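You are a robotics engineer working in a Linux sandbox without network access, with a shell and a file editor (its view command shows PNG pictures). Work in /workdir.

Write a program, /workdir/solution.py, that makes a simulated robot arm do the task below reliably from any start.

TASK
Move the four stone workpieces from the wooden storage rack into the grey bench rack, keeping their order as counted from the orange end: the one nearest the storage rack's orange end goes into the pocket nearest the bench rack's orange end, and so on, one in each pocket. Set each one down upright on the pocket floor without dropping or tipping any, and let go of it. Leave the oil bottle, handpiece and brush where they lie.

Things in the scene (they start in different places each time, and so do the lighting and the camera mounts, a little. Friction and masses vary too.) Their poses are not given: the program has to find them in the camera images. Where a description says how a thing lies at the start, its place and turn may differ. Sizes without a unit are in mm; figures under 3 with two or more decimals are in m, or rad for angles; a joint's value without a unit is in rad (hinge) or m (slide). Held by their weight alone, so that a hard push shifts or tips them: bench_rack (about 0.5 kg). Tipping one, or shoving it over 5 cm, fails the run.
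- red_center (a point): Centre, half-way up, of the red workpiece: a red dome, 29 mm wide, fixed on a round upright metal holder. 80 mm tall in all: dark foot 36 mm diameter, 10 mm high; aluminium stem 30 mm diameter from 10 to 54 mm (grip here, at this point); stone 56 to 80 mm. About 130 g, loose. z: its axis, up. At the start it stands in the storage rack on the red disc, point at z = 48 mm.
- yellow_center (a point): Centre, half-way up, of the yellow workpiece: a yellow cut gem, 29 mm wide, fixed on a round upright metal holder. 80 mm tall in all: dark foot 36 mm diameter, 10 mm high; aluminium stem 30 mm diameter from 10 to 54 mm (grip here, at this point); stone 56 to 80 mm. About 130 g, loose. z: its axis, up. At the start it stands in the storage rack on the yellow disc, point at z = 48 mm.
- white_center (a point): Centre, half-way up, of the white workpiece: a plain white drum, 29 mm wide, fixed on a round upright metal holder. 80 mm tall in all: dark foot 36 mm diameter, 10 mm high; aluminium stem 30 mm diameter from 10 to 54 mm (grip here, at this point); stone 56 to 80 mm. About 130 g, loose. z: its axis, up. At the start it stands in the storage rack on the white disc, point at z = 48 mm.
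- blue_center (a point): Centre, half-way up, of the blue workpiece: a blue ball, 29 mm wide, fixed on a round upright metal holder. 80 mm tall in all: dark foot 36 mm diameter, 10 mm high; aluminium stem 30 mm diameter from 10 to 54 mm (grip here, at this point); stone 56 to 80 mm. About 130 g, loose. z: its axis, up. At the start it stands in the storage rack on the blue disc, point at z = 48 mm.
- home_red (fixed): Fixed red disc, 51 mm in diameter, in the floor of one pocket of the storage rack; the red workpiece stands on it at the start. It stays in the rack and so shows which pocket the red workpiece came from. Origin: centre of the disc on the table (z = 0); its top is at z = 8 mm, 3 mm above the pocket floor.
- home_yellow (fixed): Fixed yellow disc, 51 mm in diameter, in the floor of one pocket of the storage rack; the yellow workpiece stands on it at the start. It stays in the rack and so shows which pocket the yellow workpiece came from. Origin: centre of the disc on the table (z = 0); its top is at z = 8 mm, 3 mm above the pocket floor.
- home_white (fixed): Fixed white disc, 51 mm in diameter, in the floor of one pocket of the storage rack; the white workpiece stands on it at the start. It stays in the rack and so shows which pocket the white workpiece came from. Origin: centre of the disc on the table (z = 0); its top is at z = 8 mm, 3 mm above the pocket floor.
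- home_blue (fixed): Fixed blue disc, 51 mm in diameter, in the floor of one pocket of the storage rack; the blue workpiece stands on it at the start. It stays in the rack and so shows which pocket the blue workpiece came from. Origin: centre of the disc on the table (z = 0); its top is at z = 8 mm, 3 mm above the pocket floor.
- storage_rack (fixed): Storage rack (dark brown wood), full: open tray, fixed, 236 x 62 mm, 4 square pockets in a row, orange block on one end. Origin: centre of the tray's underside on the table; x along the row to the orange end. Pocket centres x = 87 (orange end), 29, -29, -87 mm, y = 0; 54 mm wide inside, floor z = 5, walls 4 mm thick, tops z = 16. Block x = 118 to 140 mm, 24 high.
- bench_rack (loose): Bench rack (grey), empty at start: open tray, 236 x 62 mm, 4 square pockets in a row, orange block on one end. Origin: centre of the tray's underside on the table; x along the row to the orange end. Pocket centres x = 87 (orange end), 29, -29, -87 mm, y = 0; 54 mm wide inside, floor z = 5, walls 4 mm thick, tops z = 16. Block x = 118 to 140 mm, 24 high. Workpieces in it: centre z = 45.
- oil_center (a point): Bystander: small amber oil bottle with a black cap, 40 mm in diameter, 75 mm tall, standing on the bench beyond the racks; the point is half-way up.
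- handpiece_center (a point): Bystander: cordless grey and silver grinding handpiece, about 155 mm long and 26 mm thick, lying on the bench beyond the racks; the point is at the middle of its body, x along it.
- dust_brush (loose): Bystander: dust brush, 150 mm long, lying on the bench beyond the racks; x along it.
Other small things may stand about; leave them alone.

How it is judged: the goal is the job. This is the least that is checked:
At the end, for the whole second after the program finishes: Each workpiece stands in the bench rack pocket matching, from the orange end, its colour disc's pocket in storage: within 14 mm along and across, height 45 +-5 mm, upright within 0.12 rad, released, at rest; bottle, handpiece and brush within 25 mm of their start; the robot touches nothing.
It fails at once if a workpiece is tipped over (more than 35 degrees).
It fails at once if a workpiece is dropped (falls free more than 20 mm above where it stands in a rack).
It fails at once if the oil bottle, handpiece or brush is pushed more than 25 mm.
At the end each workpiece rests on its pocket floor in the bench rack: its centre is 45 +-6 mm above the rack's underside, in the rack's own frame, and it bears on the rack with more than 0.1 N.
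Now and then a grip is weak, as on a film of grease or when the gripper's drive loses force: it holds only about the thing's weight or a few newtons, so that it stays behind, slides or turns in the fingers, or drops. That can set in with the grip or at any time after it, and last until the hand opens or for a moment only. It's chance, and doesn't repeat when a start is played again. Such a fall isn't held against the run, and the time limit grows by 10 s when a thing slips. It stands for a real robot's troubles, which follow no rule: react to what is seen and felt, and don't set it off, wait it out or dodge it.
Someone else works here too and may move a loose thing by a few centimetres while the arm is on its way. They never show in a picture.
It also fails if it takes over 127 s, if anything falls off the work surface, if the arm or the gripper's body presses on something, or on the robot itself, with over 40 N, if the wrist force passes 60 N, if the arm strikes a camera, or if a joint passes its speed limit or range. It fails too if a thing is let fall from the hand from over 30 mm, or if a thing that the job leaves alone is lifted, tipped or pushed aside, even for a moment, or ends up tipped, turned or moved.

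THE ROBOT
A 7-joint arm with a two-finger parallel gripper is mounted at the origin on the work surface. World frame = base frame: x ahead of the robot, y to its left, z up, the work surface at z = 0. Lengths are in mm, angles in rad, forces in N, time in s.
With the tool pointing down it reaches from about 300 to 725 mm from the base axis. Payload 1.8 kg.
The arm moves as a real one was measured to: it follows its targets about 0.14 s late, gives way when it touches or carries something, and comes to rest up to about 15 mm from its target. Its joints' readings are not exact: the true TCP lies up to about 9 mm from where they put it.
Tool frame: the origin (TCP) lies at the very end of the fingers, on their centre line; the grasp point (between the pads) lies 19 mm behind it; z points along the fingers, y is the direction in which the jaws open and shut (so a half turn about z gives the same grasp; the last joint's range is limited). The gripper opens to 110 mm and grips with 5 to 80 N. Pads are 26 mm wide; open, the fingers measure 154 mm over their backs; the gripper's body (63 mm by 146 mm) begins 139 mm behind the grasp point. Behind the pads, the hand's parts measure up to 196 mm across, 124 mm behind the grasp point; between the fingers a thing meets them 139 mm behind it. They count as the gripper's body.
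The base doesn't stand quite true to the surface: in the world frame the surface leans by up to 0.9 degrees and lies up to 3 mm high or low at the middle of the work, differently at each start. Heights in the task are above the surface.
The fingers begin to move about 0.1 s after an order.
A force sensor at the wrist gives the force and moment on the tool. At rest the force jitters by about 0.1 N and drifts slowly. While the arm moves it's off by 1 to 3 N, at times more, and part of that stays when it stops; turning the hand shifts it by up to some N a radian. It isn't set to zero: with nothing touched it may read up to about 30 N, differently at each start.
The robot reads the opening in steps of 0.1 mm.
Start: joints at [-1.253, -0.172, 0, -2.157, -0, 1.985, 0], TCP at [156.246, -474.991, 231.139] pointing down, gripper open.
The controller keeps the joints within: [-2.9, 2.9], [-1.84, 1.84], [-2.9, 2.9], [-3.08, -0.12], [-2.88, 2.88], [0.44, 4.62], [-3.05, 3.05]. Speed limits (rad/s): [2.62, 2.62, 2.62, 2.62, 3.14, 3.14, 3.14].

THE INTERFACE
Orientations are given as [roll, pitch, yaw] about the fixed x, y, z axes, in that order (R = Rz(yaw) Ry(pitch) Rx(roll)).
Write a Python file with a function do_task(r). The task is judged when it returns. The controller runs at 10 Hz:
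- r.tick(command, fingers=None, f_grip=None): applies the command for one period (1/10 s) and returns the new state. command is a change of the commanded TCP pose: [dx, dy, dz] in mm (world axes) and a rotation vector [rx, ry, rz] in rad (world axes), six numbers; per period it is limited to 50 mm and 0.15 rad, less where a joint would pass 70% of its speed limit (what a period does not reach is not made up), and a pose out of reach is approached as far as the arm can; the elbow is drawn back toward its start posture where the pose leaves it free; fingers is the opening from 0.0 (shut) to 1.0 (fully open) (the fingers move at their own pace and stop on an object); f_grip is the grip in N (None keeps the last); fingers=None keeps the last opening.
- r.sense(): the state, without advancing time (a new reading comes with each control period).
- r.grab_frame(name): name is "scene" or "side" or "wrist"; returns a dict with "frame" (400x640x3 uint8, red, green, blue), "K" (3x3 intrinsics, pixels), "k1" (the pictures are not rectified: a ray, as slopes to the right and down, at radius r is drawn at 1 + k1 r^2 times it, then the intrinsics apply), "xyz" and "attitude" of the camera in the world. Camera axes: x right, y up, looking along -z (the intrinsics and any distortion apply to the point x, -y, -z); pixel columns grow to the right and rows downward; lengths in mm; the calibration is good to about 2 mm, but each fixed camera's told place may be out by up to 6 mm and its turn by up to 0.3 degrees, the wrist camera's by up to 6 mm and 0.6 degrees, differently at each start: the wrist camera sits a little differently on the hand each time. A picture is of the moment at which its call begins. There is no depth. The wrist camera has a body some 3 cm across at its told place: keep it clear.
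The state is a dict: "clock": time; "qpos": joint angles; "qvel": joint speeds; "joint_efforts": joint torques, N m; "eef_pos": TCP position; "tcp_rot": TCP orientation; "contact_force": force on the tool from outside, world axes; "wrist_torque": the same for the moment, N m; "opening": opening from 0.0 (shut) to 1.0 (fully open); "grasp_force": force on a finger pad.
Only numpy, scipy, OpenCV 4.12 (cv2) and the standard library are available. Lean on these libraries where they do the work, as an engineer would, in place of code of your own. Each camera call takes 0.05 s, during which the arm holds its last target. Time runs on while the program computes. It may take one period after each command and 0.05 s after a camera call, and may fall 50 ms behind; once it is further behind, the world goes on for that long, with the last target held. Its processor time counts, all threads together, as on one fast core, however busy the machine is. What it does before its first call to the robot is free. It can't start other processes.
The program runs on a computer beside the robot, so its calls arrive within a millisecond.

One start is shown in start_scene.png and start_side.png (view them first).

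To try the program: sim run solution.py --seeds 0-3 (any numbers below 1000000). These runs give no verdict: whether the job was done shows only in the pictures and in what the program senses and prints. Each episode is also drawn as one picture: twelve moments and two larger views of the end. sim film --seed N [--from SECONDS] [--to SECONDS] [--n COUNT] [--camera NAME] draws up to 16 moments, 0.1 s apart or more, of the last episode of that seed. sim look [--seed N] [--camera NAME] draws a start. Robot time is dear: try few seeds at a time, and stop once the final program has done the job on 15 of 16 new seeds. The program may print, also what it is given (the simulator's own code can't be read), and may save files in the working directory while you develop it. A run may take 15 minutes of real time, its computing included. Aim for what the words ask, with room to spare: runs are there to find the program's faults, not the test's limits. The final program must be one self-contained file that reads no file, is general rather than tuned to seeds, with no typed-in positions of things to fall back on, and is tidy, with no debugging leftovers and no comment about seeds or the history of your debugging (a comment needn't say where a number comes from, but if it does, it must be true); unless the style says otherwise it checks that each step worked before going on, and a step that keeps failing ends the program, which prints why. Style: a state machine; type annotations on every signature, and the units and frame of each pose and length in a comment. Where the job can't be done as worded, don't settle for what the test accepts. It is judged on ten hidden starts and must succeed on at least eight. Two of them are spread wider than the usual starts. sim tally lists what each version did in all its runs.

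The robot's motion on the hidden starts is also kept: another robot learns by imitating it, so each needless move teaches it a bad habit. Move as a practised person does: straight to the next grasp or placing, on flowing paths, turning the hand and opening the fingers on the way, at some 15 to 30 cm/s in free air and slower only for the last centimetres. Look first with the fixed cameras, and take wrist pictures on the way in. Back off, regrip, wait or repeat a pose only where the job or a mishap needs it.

View /workdir/start_scene.png

View /workdir/start_side.png

```bash
cd /workdir; ls -la; sim --help; sim run --help; sim look --help; sim film --help; nproc; python3 -c "import cv2,scipy,numpy,sys;print(cv2.__version__,scipy.__version__,numpy.__version__,sys.version)"
```

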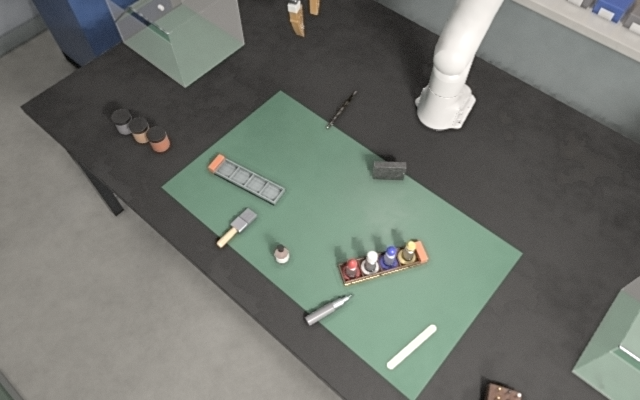

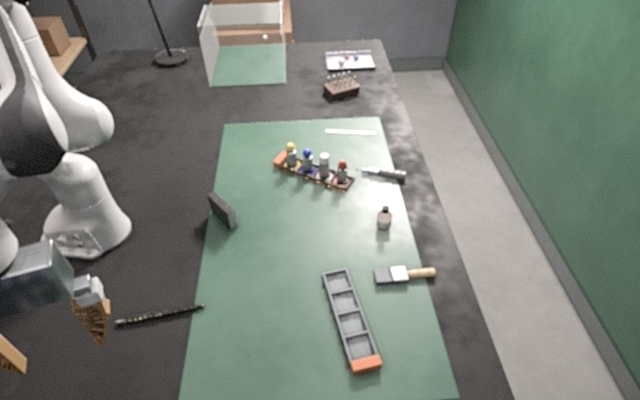

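```text
total 672
drwxr-xr-x  3 agent agent   4096 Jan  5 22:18 .
drwxr-xr-x 23 root  root    4096 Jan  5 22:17 ..
drwxr-xr-x  2 agent agent   4096 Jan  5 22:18 pics
-rw-r--r--  1 agent agent 320915 Jan  1  1970 start_scene.png
-rw-r--r--  1 agent agent 351778 Jan  1  1970 start_side.png
usage: sim [-h] {run,look,film,tally} ...

positional arguments:
  {run,look,film,tally}

options:
  -h, --help            show this help message and exit
usage: sim run [-h] [--seeds SEEDS] [--film] program

positional arguments:
  program

options:
  -h, --help     show this help message and exit
  --seeds SEEDS
  --film
usage: sim look [-h] [--seed SEED] [--camera CAMERA]

options:
  -h, --help       show this help message and exit
  --seed SEED
  --camera CAMERA
usage: sim film [-h] [--seed SEED] [--from START] [--to STOP] [--n N]
                [--camera CAMERA]

options:
  -h, --help       show this help message and exit
  --seed SEED
  --from START
  --to STOP
  --n N
  --camera CAMERA
4
4.12.0 1.16.1 2.3.5 3.13.15 (main, Aug  5 2026, 12:25:43) [GCC 15.3.0]
```

```bash
cd /workdir; for s in 0 1 2; do sim look --seed $s; done; sim look --seed 0 --camera wrist; ls -la pics; sim tally
```

```text
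picture: /workdir/pics/look_1.png
picture: /workdir/pics/look_2.png
picture: /workdir/pics/look_3.png
picture: /workdir/pics/look_4.png
total 1280
drwxr-xr-x 2 agent agent   4096 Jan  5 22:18 .
drwxr-xr-x 3 agent agent   4096 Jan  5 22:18 ..
-rw-r--r-- 1 agent agent 322969 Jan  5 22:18 look_1.png
-rw-r--r-- 1 agent agent 321049 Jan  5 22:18 look_2.png
-rw-r--r-- 1 agent agent 321283 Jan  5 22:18 look_3.png
-rw-r--r-- 1 agent agent 330000 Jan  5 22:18 look_4.png
no runs yet
```

```bash
cd /workdir; python3 -c "
import cv2,numpy as np
i=[cv2.imread(f'pics/look_{k}.png') for k in (1,2,3,4)]
cv2.imwrite('m.png',np.vstack([np.hstack(i[:2]),np.hstack(i[2:])]))"
```

View /workdir/m.png

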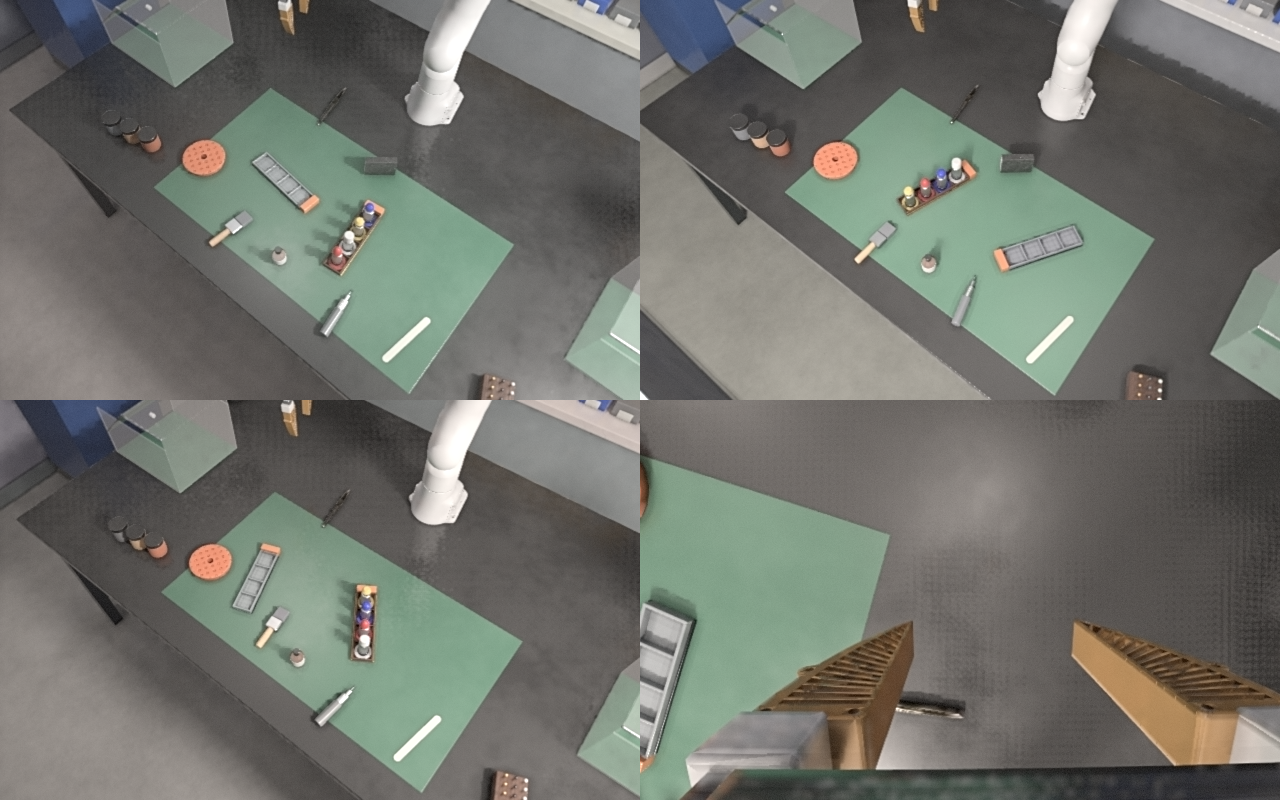

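```bash
cd /workdir; mkdir -p data; cat > snap.py <<'E'
import pickle, os, numpy as np
def do_task(r):
    d={n:r.grab_frame(n) for n in ("scene","side","wrist")}
    d['state']=r.sense()
    key="%08.3f_%08.3f"%(d['scene']['xyz'][0],d['scene']['xyz'][1])
    pickle.dump(d,open(f"data/start_{key}.pkl","wb"))
    print("KEY",key)
    for n in ("scene","side","wrist"):
        print(n,{k:np.round(v,3).tolist() for k,v in d[n].items() if k!='frame'})
    print(d['state'])
E
time sim run snap.py --seeds 0-3; ls data pics
```

```text
seed 0: ran (1.45 s)
  peaks (forces smoothed over 0.04 s; joint_speed as a share of its limit): {'wrist_N': 0.05, 'joint_speed': 0.0}
  printed:
    KEY 1167.630_0455.369
    scene {'K': [[499.349, 0.0, 320.675], [0.0, 499.349, 209.578], [0.0, 0.0, 1.0]], 'k1': 0.007, 'xyz': [1167.63, 455.369, 1376.793], 'attitude': [0.519, -0.014, 2.258]}
    side {'K': [[431.665, 0.0, 319.917], [0.0, 431.665, 201.076], [0.0, 0.0, 1.0]], 'k1': 0.007, 'xyz': [564.161, -845.689, 848.14], 'attitude': [0.807, -0.005, -0.028]}
    wrist {'K': [[333.223, 0.0, 318.629], [0.0, 333.223, 202.041], [0.0, 0.0, 1.0]], 'k1': -0.027, 'xyz': [199.056, -531.4, 451.476], 'attitude': [-0.207, -0.0, -2.824]}
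    {'clock': 0.15, 'qpos': array([-1.25300374e+00, -1.72477944e-01,  1.90017681e-05, -2.15726167e+00,
           -3.27917593e-06,  1.98515674e+00,  8.20664129e-06]), 'qvel': array([-0.00287613,  0.0004951 ,  0.00111337, -0.00060795,  0.00377717,
            0.00439436, -0.00171571]), 'joint_efforts': array([ -0.05983829, -26.70936411,  -0.22690546,  25.14895269,
             0.72115871,   2.65563563,  -0.03277119]), 'eef_pos': array([ 156.21810053, -474.88577651,  231.26490737]), 'tcp_rot': array([ 3.14158639e+00, -3.73016387e-04, -1.25299190e+00]), 'contact_force': array([ 2.38303323,  4.68266511, -7.70900364]), 'wrist_torque': array([ 0.15164385, -0.01431005,  0.03994107]), 'grasp_force': 0.0, 'opening': 1.0004343891402716}
seed 1: ran (1.45 s)
  peaks (forces smoothed over 0.04 s; joint_speed as a share of its limit): {'wrist_N': 0.05, 'joint_speed': 0.0}
  printed:
    KEY 1186.549_0446.525
    scene {'K': [[499.349, 0.0, 320.675], [0.0, 499.349, 209.578], [0.0, 0.0, 1.0]], 'k1': 0.007, 'xyz': [1186.549, 446.525, 1324.009], 'attitude': [0.533, -0.012, 2.225]}
    side {'K': [[431.665, 0.0, 319.917], [0.0, 431.665, 201.076], [0.0, 0.0, 1.0]], 'k1': 0.007, 'xyz': [574.282, -823.537, 867.487], 'attitude': [0.785, 0.033, -0.053]}
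    wrist {'K': [[333.223, 0.0, 318.629], [0.0, 333.223, 202.041], [0.0, 0.0, 1.0]], 'k1': -0.027, 'xyz': [199.062, -531.398, 451.481], 'attitude': [-0.207, -0.0, -2.824]}
    {'clock': 0.15, 'qpos': array([-1.25300106e+00, -1.72480111e-01,  1.08134101e-05, -2.15726128e+00,
           -1.22680970e-05,  1.98514370e+00,  3.94170317e-07]), 'qvel': array([-0.00063837, -0.00269748, -0.00201621,  0.00245021, -0.00244512,
            0.00137243,  0.00189106]), 'joint_efforts': array([  0.33273327, -26.85100577,   0.23892082,  25.10712121,
             0.74868501,   2.64026352,  -0.02723523]), 'eef_pos': array([ 156.21196026, -474.8834235 ,  231.26502744]), 'tcp_rot': array([ 3.14157957e+00, -3.62533918e-04, -1.25298586e+00]), 'contact_force': array([ 0.74880948, -4.43336568, -1.9452712 ]), 'wrist_torque': array([ 0.00653511, -0.00107978,  0.0038642 ]), 'grasp_force': 0.0, 'opening': 1.0004343891402716}
seed 2: ran (1.45 s)
  peaks (forces smoothed over 0.04 s; joint_speed as a share of its limit): {'wrist_N': 0.06, 'joint_speed': 0.0}
  printed:
    KEY 1182.983_0458.859
    scene {'K': [[499.349, 0.0, 320.675], [0.0, 499.349, 209.578], [0.0, 0.0, 1.0]], 'k1': 0.007, 'xyz': [1182.983, 458.859, 1362.059], 'attitude': [0.525, 0.005, 2.246]}
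    side {'K': [[431.665, 0.0, 319.917], [0.0, 431.665, 201.076], [0.0, 0.0, 1.0]], 'k1': 0.007, 'xyz': [557.453, -829.517, 879.449], 'attitude': [0.772, -0.013, -0.044]}
    wrist {'K': [[333.223, 0.0, 318.629], [0.0, 333.223, 202.041], [0.0, 0.0, 1.0]], 'k1': -0.027, 'xyz': [199.066, -531.389, 451.486], 'attitude': [-0.207, -0.0, -2.824]}
    {'clock': 0.15, 'qpos': array([-1.25299753e+00, -1.72468352e-01,  2.00552542e-05, -2.15726568e+00,
           -3.59265720e-06,  1.98515068e+00, -3.01056842e-06]), 'qvel': array([ 0.00177724,  0.00048183,  0.00278971,  0.00025868, -0.00180606,
           -0.00132423, -0.00033542]), 'joint_efforts': array([-1.56980214e-01, -2.66783669e+01, -3.38919879e-01,  2.51501157e+01,
            7.19422897e-01,  2.65734200e+00, -2.01012912e-02]), 'eef_pos': array([ 156.21993958, -474.88011725,  231.25768034]), 'tcp_rot': array([ 3.14158592e+00, -3.53349642e-04, -1.25297331e+00]), 'contact_force': array([-0.24905149, -1.6644819 , -6.57094027]), 'wrist_torque': array([ 0.03510463, -0.10320083,  0.02466535]), 'grasp_force': 0.0, 'opening': 1.0004343891402716}
seed 3: ran (1.45 s)
  peaks (forces smoothed over 0.04 s; joint_speed as a share of its limit): {'wrist_N': 0.06, 'joint_speed': 0.0}
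  printed:
    KEY 1165.520_0451.684
    scene {'K': [[499.349, 0.0, 320.675], [0.0, 499.349, 209.578], [0.0, 0.0, 1.0]], 'k1': 0.007, 'xyz': [1165.52, 451.684, 1365.845], 'attitude': [0.514, 0.011, 2.244]}
    side {'K': [[431.665, 0.0, 319.917], [0.0, 431.665, 201.076], [0.0, 0.0, 1.0]], 'k1': 0.007, 'xyz': [530.835, -818.394, 846.566], 'attitude': [0.791, -0.022, -0.038]}
    wrist {'K': [[333.223, 0.0, 318.629], [0.0, 333.223, 202.041], [0.0, 0.0, 1.0]], 'k1': -0.027, 'xyz': [199.07, -531.392, 451.48], 'attitude': [-0.207, -0.0, -2.824]}
    {'clock': 0.15, 'qpos': array([-1.25299978e+00, -1.72475117e-01,  3.83770327e-05, -2.15726673e+00,
            1.01403449e-06,  1.98513624e+00, -4.35883651e-06]), 'qvel': array([ 1.09192466e-03,  1.96148192e-04,  3.67421918e-03, -1.52810488e-03,
           -1.63645857e-03,  3.95104286e-07, -8.75298126e-05]), 'joint_efforts': array([ -0.41901263, -26.95517811,  -0.63356229,  25.08270183,
             0.69087236,   2.63350482,  -0.0301373 ]), 'eef_pos': array([ 156.22688158, -474.87279027,  231.25929345]), 'tcp_rot': array([ 3.14158699e+00, -3.44621219e-04, -1.25295802e+00]), 'contact_force': array([ 2.19446285, -0.04141552,  0.09380359]), 'wrist_torque': array([ 0.00853726, -0.01956868,  0.01376272]), 'grasp_force': 0.0, 'opening': 1.0004343891402716}
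4 run
data:
start_1165.520_0451.684.pkl
start_1167.630_0455.369.pkl
start_1182.983_0458.859.pkl
start_1186.549_0446.525.pkl

pics:
look_1.png
look_2.png
look_3.png
look_4.png

real	0m4.541s
user	0m0.027s
sys	0m0.021s
```

```bash
cd /workdir; rm data/*; sim run snap.py --seeds 0-23 > snap.log; python3 - <<'E'
import re,os,pickle,cv2,numpy as np
t=open('snap.log').read()
for s,k in re.findall(r'seed (\d+):.*?KEY (\S+)',t,re.S): os.rename(f'data/start_{k}.pkl',f'data/s{s}.pkl')
D=[pickle.load(open(f'data/s{s}.pkl','rb')) for s in range(24)]
for n,(y0,y1,x0,x1) in (('scene',(70,400,130,530)),('side',(70,400,130,530))):
    im=[d[n]['frame'][y0:y1,x0:x1,::-1] for d in D]
    im+= [im[0]*0]
    cv2.imwrite(n+'.png',np.vstack([np.hstack(im[i:i+5]) for i in range(0,25,5)]))
E
tail -3 snap.log; sim tally
```

View /workdir/scene.png

View /workdir/side.png

```text
            0.00293426, -0.00382385]), 'joint_efforts': array([-5.71833982e-02, -2.72119305e+01, -2.22865775e-01,  2.50285947e+01,
            7.16062765e-01,  2.60149092e+00, -2.08157076e-02]), 'eef_pos': array([ 156.21372409, -474.87943789,  231.26646385]), 'tcp_rot': array([ 3.14158907e+00, -3.63807266e-04, -1.25298308e+00]), 'contact_force': array([-6.30887906,  3.79042259, -0.62055855]), 'wrist_torque': array([-0.02815663, -0.00800142,  0.17355684]), 'grasp_force': 0.0, 'opening': 1.0004343891402716}
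24 run
version 1, snap.py: 28 runs, on seeds 0-23; peak wrist force 0 N, highest fall 0 mm, largest shift of a thing to be left alone 0 mm
The program as it stands hasn't run.
```

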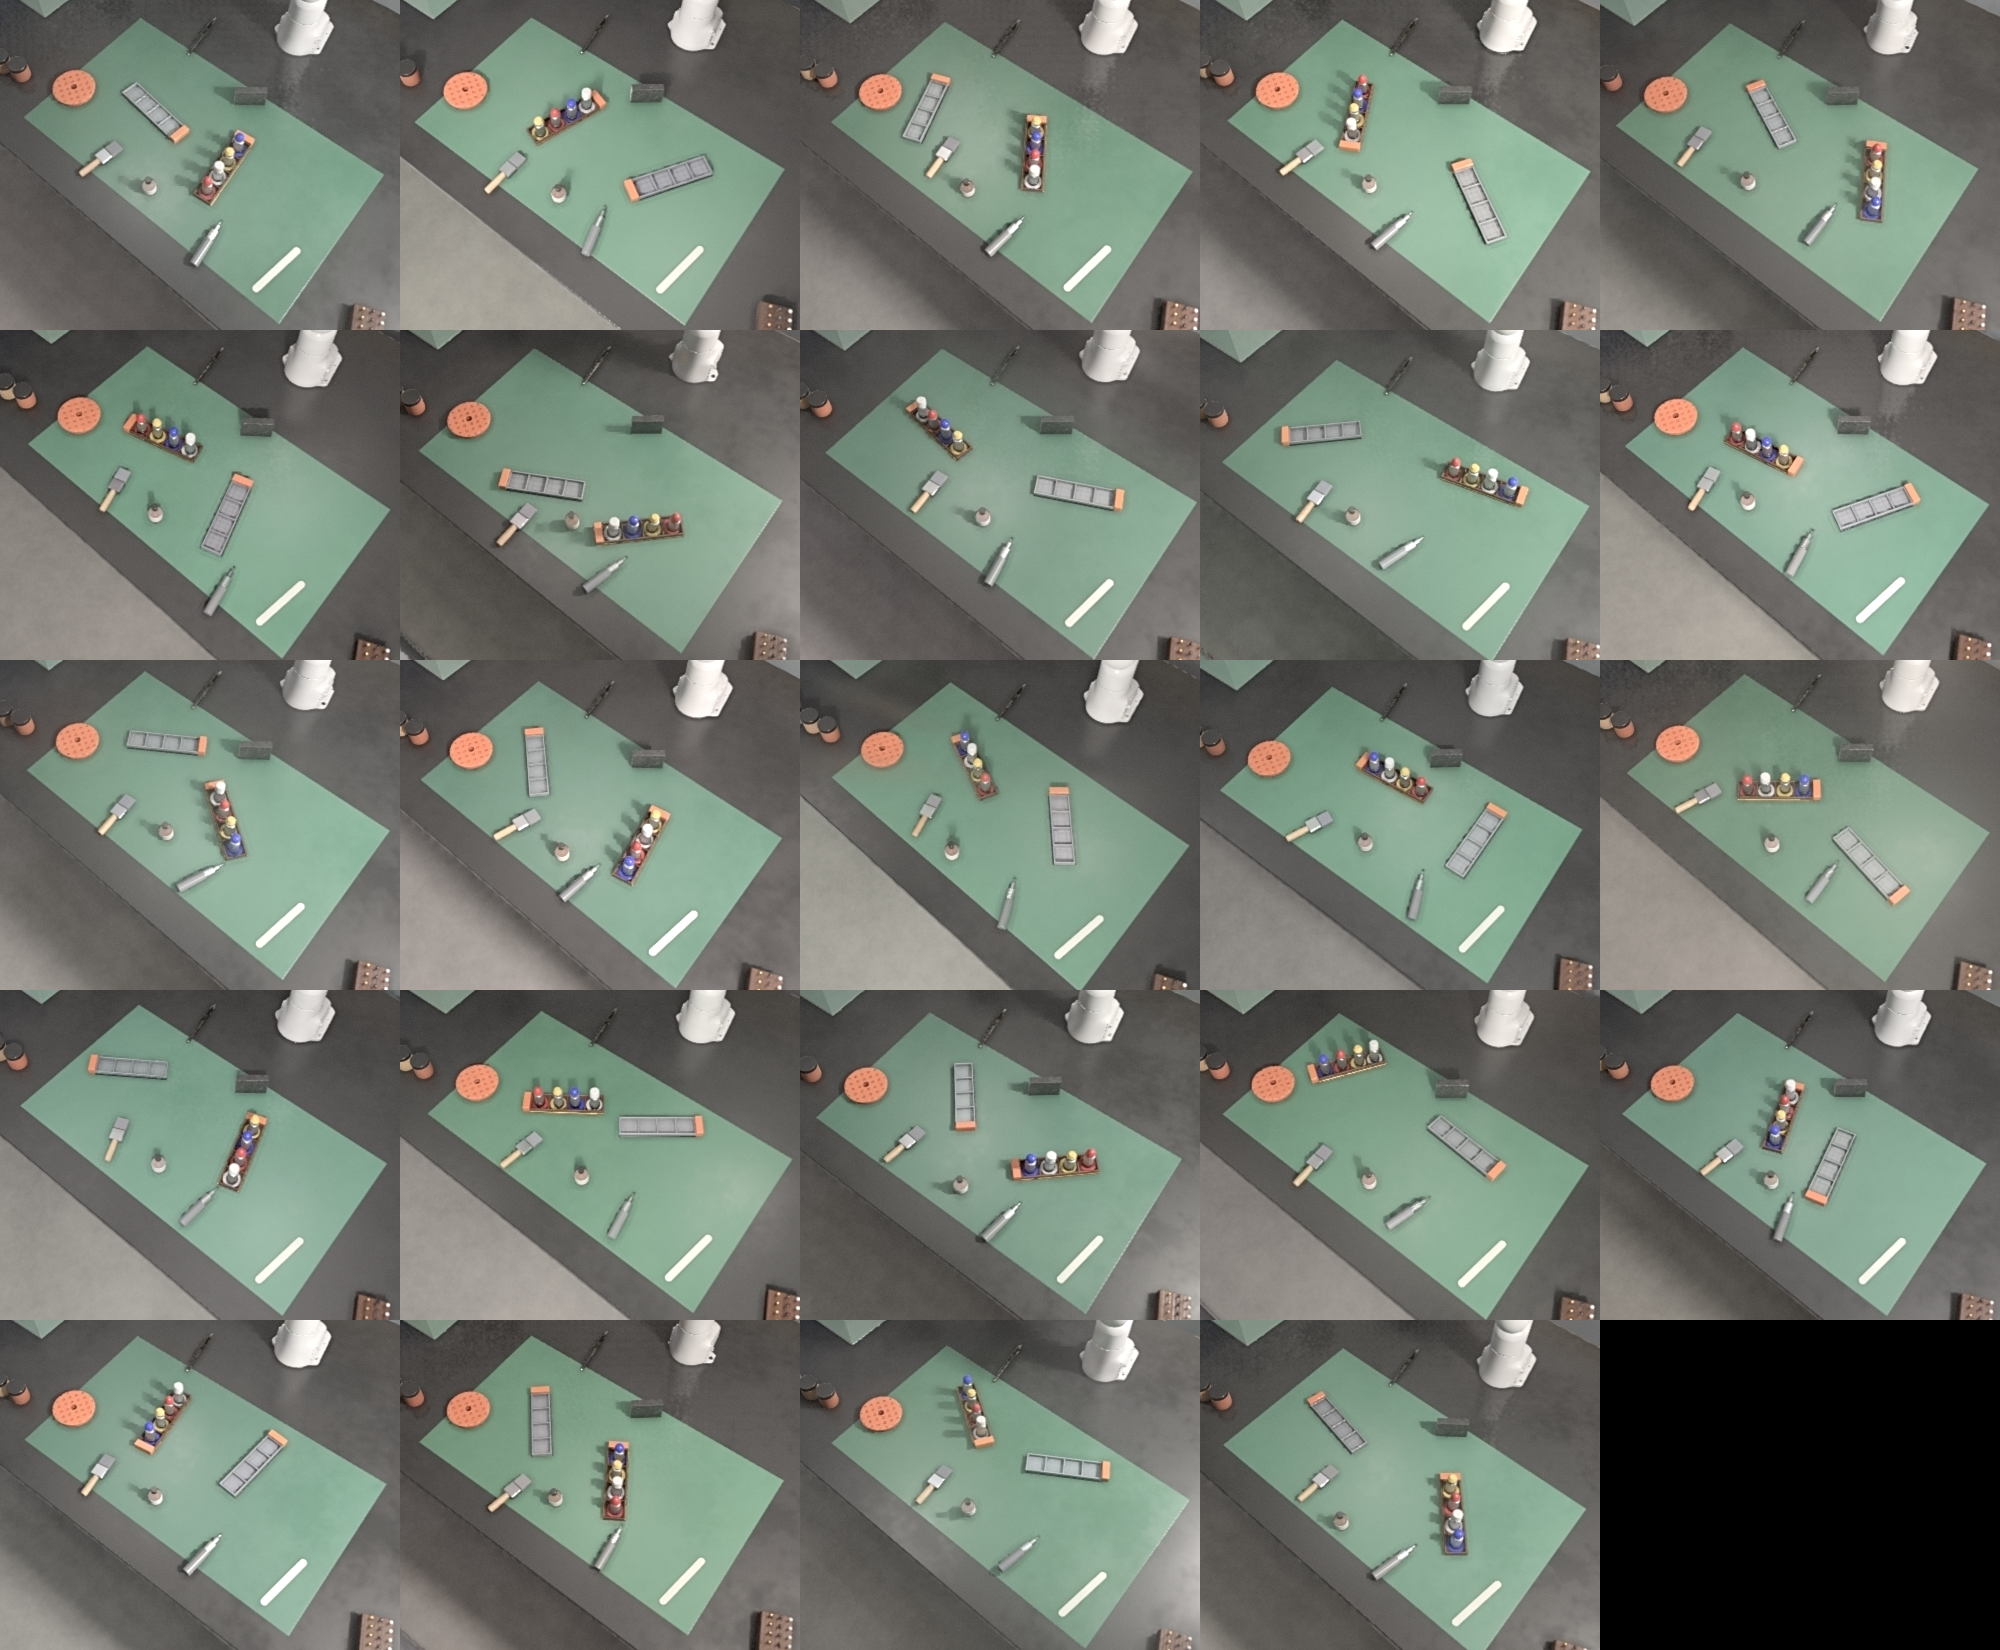

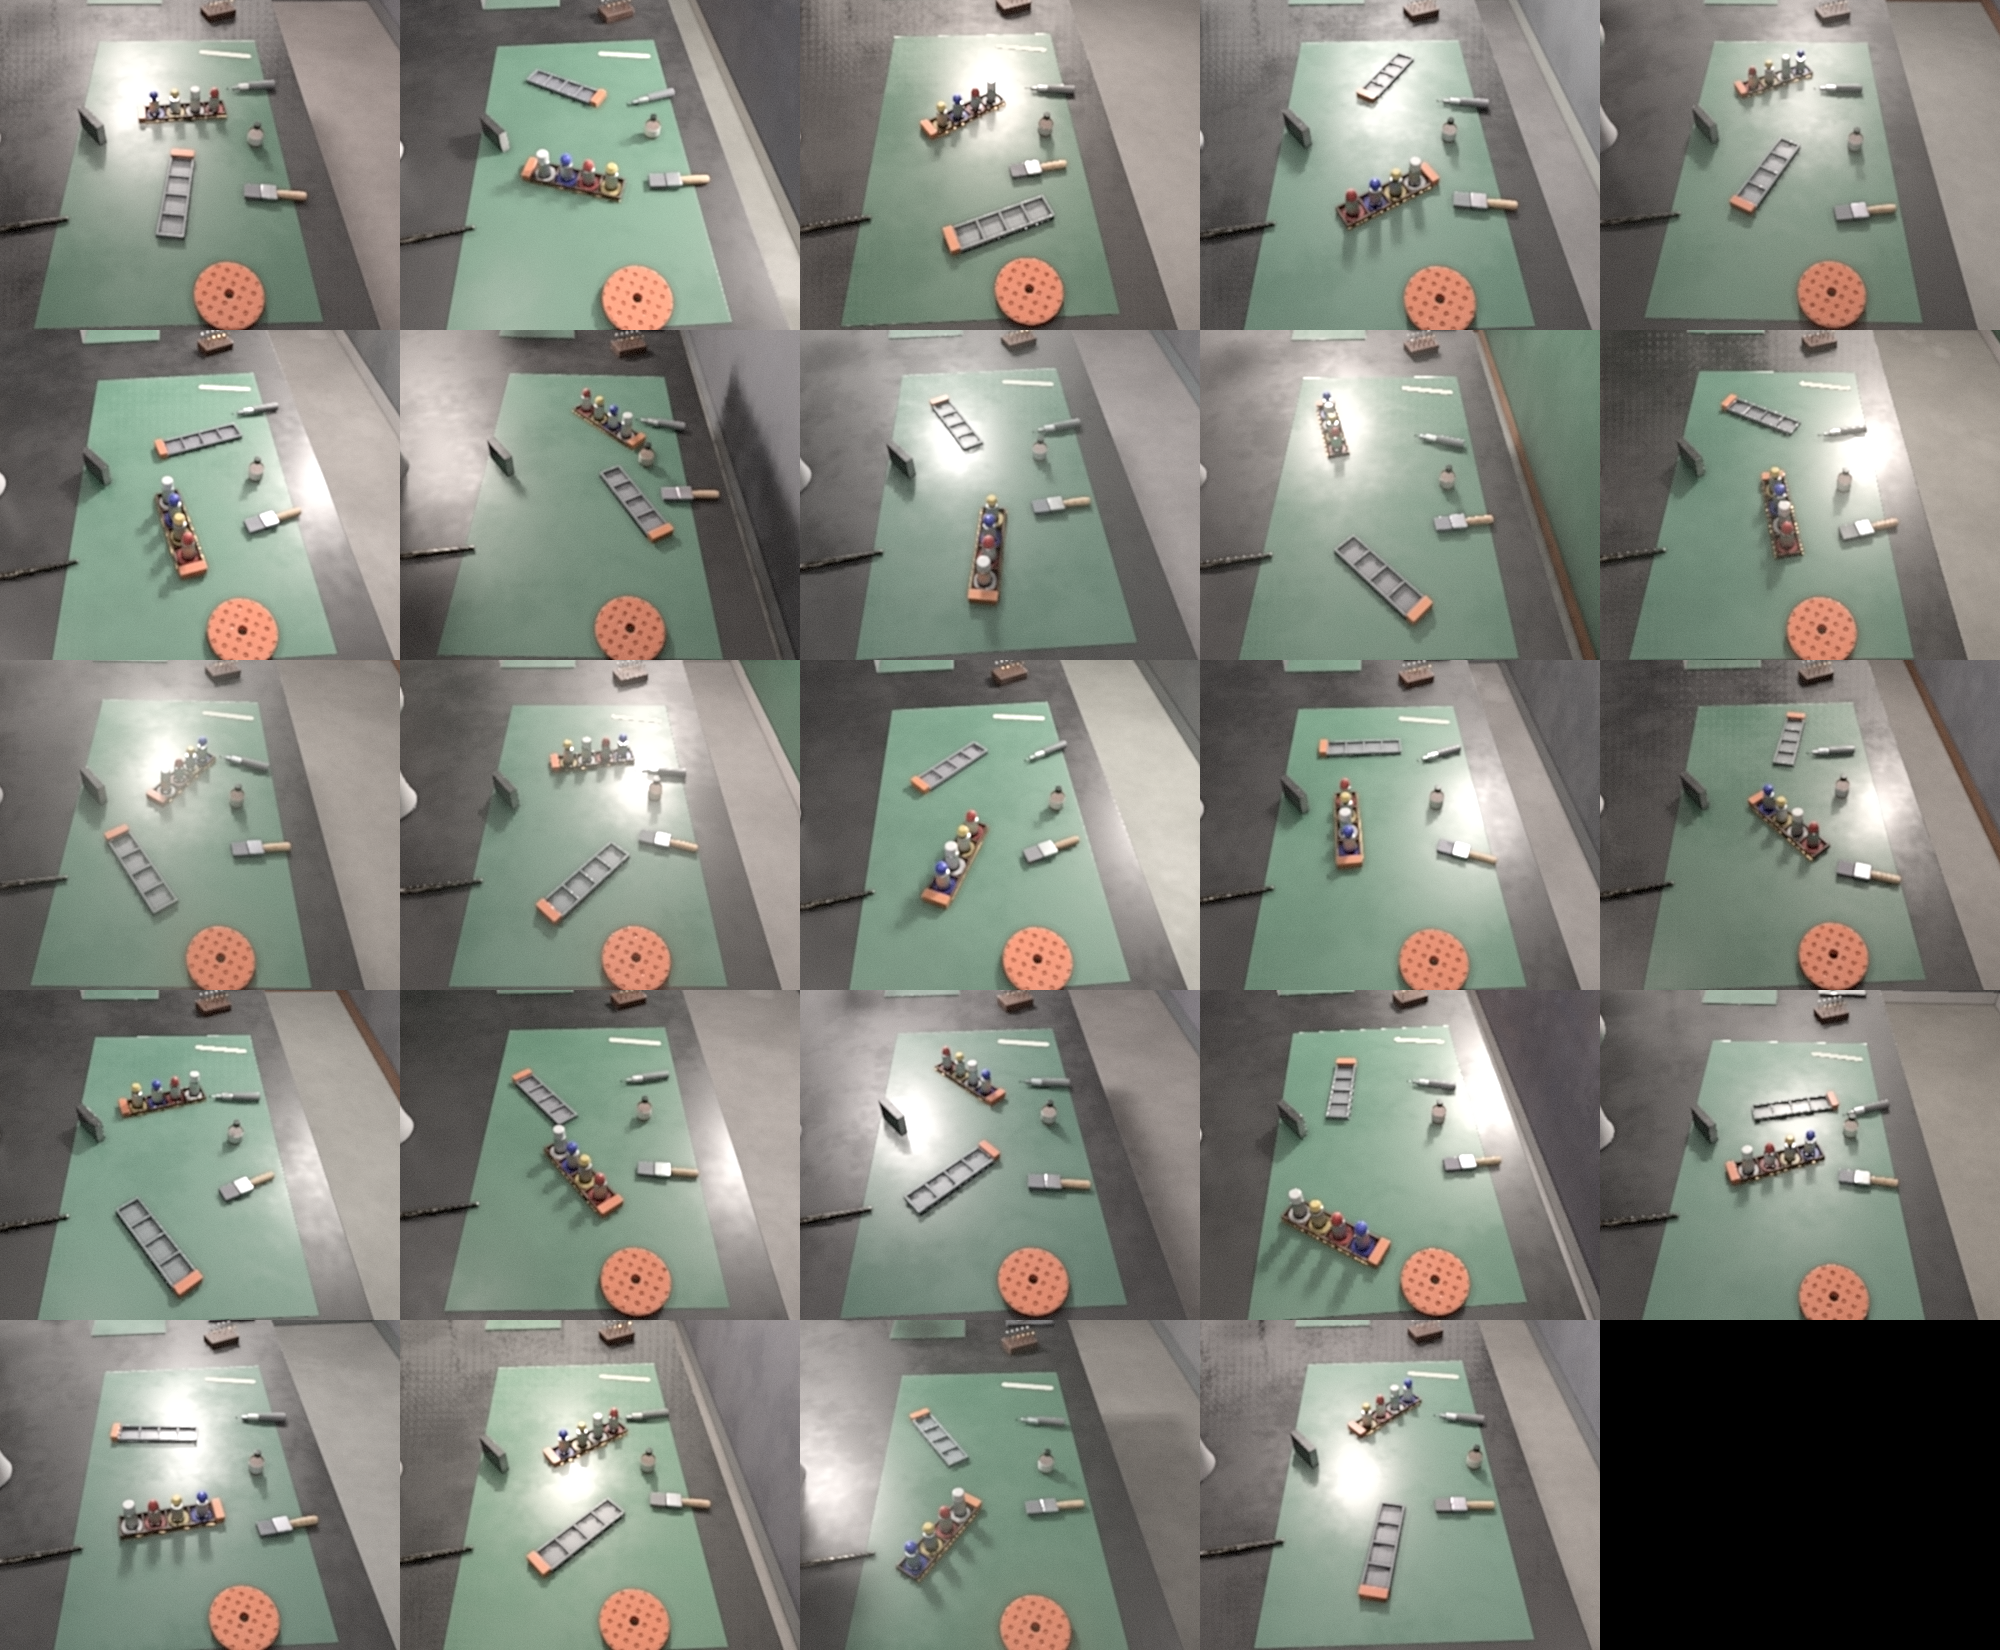

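```bash
cd /workdir; cat > cam.py <<'E'
import numpy as np, cv2, pickle
from scipy.spatial.transform import Rotation as Rot
class Cam:
    def __init__(s,f):
        s.im=f['frame'];s.K=np.array(f['K']);s.k1=f['k1'];s.p=np.array(f['xyz'],float)
        s.R=Rot.from_euler('xyz',f['attitude']).as_matrix()@np.diag([1,-1,-1.])
    def proj(s,P):
        c=(np.asarray(P,float)-s.p)@s.R; u=c[...,:2]/c[...,2:]
        u=u*(1+s.k1*(u**2).sum(-1,keepdims=True))
        return u*s.K[0,0]+s.K[:2,2]
    def ray(s,px):
        d=(np.asarray(px,float)-s.K[:2,2])/s.K[0,0];u=d
        for _ in range(5): u=d/(1+s.k1*(u**2).sum(-1,keepdims=True))
        return np.concatenate([u,np.ones_like(u[...,:1])],-1)@s.R.T
    def hit(s,px,z):
        d=s.ray(px);return s.p+d*((z-s.p[2])/d[...,2:])
    def ortho(s,z,x0=200,x1=850,y0=-500,y1=500,st=2):
        X,Y=np.meshgrid(np.arange(x0,x1,st),np.arange(y0,y1,st),indexing='ij')
        m=s.proj(np.stack([X,Y,X*0+z],-1)).astype('f4')
        return cv2.remap(s.im,m,None,cv2.INTER_CUBIC)
E
python3 - <<'E'
from cam import *
o=[]
for s in (0,3,6,12,18,22):
    d=pickle.load(open(f'data/s{s}.pkl','rb'))
    o.append(Cam(d['scene']).ortho(16,250,800,-450,400,1)[...,::-1])
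cv2.imwrite('m.png',np.vstack([np.hstack(o[i:i+2]) for i in (0,2,4)]))
E
```

View /workdir/m.png

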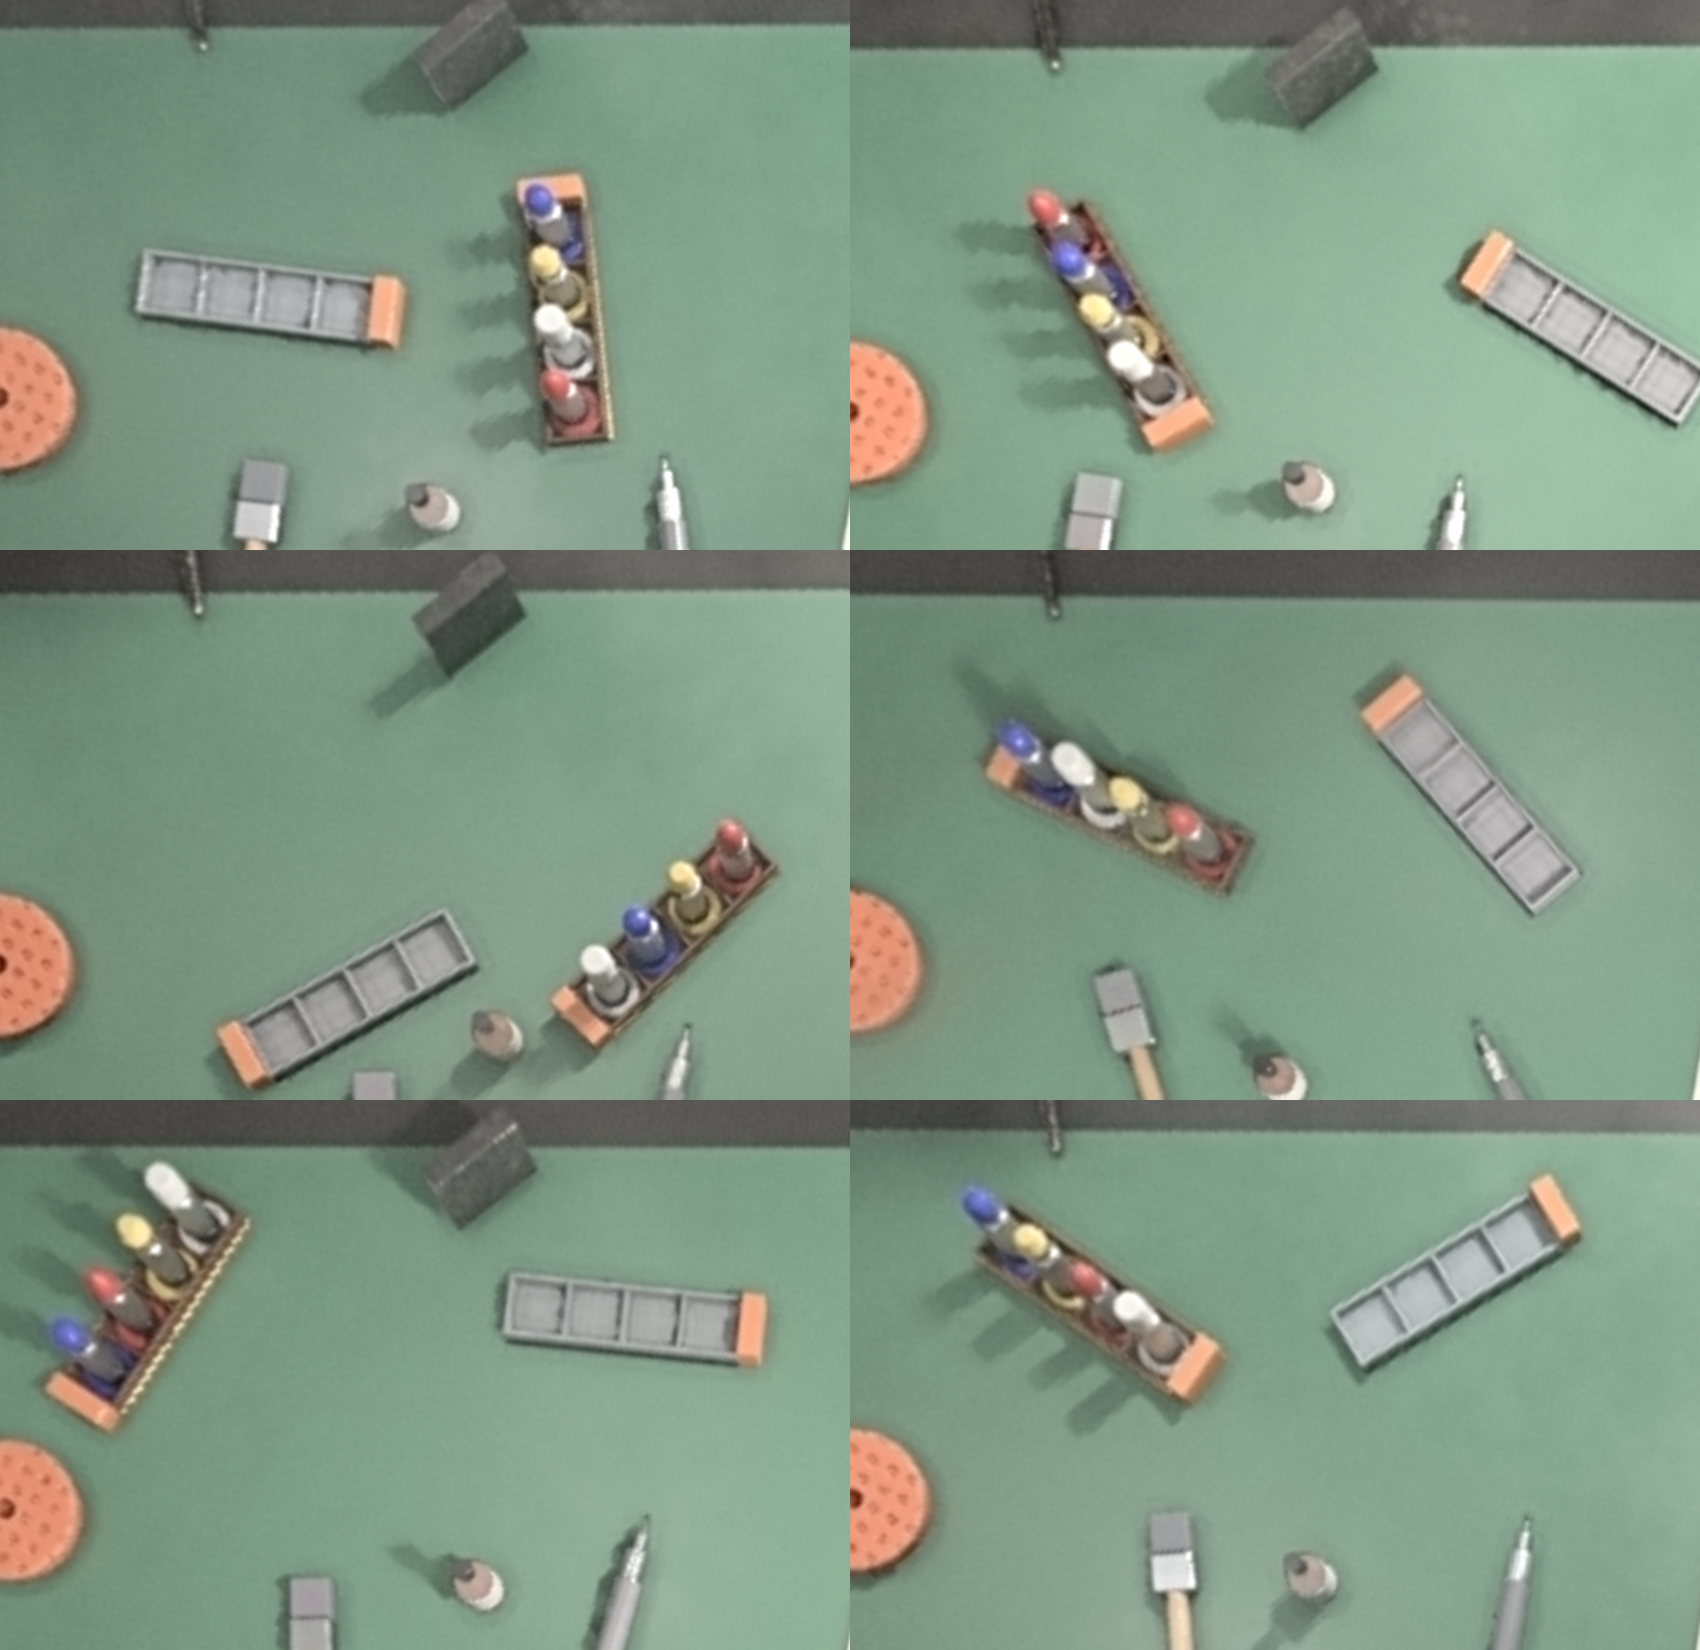

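```bash
cd /workdir; python3 - <<'E'
from cam import *
im=cv2.imread('m.png')[...,::-1].copy()
h=cv2.cvtColor(im,cv2.COLOR_RGB2HSV);l=cv2.cvtColor(im,cv2.COLOR_RGB2LAB)
for n,ps in dict(orange=[(388,312),(570,187),(1178,425),(1488,265),(243,1052),(1392,702),(1000,765),(752,1328),(1555,1207)],red=[(553,385),(1044,208),(730,838),(1182,820),(100,1282)],yel=[(545,262),(1096,310),(682,878),(1126,795),(132,1228)],blue=[(538,200),(1068,260),(1016,738)],white=[(548,322),(1128,358),(1070,760)],grey=[(230,290),(1570,320),(390,970),(1460,780),(1420,1295)],mat=[(700,300),(1400,200),(200,800),(1300,850),(450,440)],shadow=[(470,250),(990,238)],table=[(700,10),(1500,20),(1500,570)],brown=[(575,438),(1240,850)],disc=[(40,380)],handle=[(1148,1080)]).items():
    print(n,[ (im[y,x].tolist(),h[y,x].tolist()) for x,y in ps])
E
```

```text
orange [([250, 183, 146], [11, 106, 250]), ([252, 183, 145], [11, 108, 252]), ([255, 186, 145], [11, 110, 255]), ([252, 193, 152], [12, 101, 252]), ([227, 157, 121], [10, 119, 227]), ([233, 168, 135], [10, 107, 233]), ([206, 150, 118], [11, 109, 206]), ([254, 173, 135], [10, 119, 254]), ([255, 192, 150], [12, 105, 255])]
red [([201, 111, 107], [1, 119, 201]), ([239, 130, 125], [1, 122, 239]), ([171, 98, 91], [3, 119, 171]), ([241, 153, 145], [3, 102, 241]), ([244, 145, 141], [1, 108, 244])]
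yel [([248, 227, 160], [23, 90, 248]), ([255, 240, 168], [25, 87, 255]), ([242, 218, 156], [22, 91, 242]), ([250, 227, 161], [22, 91, 250]), ([245, 221, 155], [22, 94, 245])]
blue [([117, 121, 205], [119, 109, 205]), ([128, 133, 236], [119, 117, 236]), ([118, 125, 200], [117, 105, 200])]
white [([250, 247, 244], [15, 6, 250]), ([255, 255, 247], [30, 8, 255]), ([226, 222, 216], [18, 11, 226])]
grey [([176, 179, 179], [90, 4, 179]), ([206, 204, 203], [10, 4, 206]), ([162, 162, 161], [30, 2, 162]), ([186, 183, 184], [170, 4, 186]), ([190, 199, 198], [87, 12, 199])]
mat [([131, 164, 143], [71, 51, 164]), ([146, 180, 156], [69, 48, 180]), ([118, 147, 127], [69, 50, 147]), ([128, 158, 136], [68, 48, 158]), ([142, 164, 149], [70, 34, 164])]
shadow [([99, 123, 106], [69, 50, 123]), ([104, 132, 112], [69, 54, 132])]
table [([96, 97, 94], [40, 8, 97]), ([108, 105, 101], [17, 17, 108]), ([94, 92, 89], [18, 14, 94])]
brown [([124, 97, 87], [8, 76, 124]), ([125, 106, 94], [12, 63, 125])]
disc [([230, 149, 119], [8, 123, 230])]
handle [([216, 189, 159], [16, 67, 216])]
```

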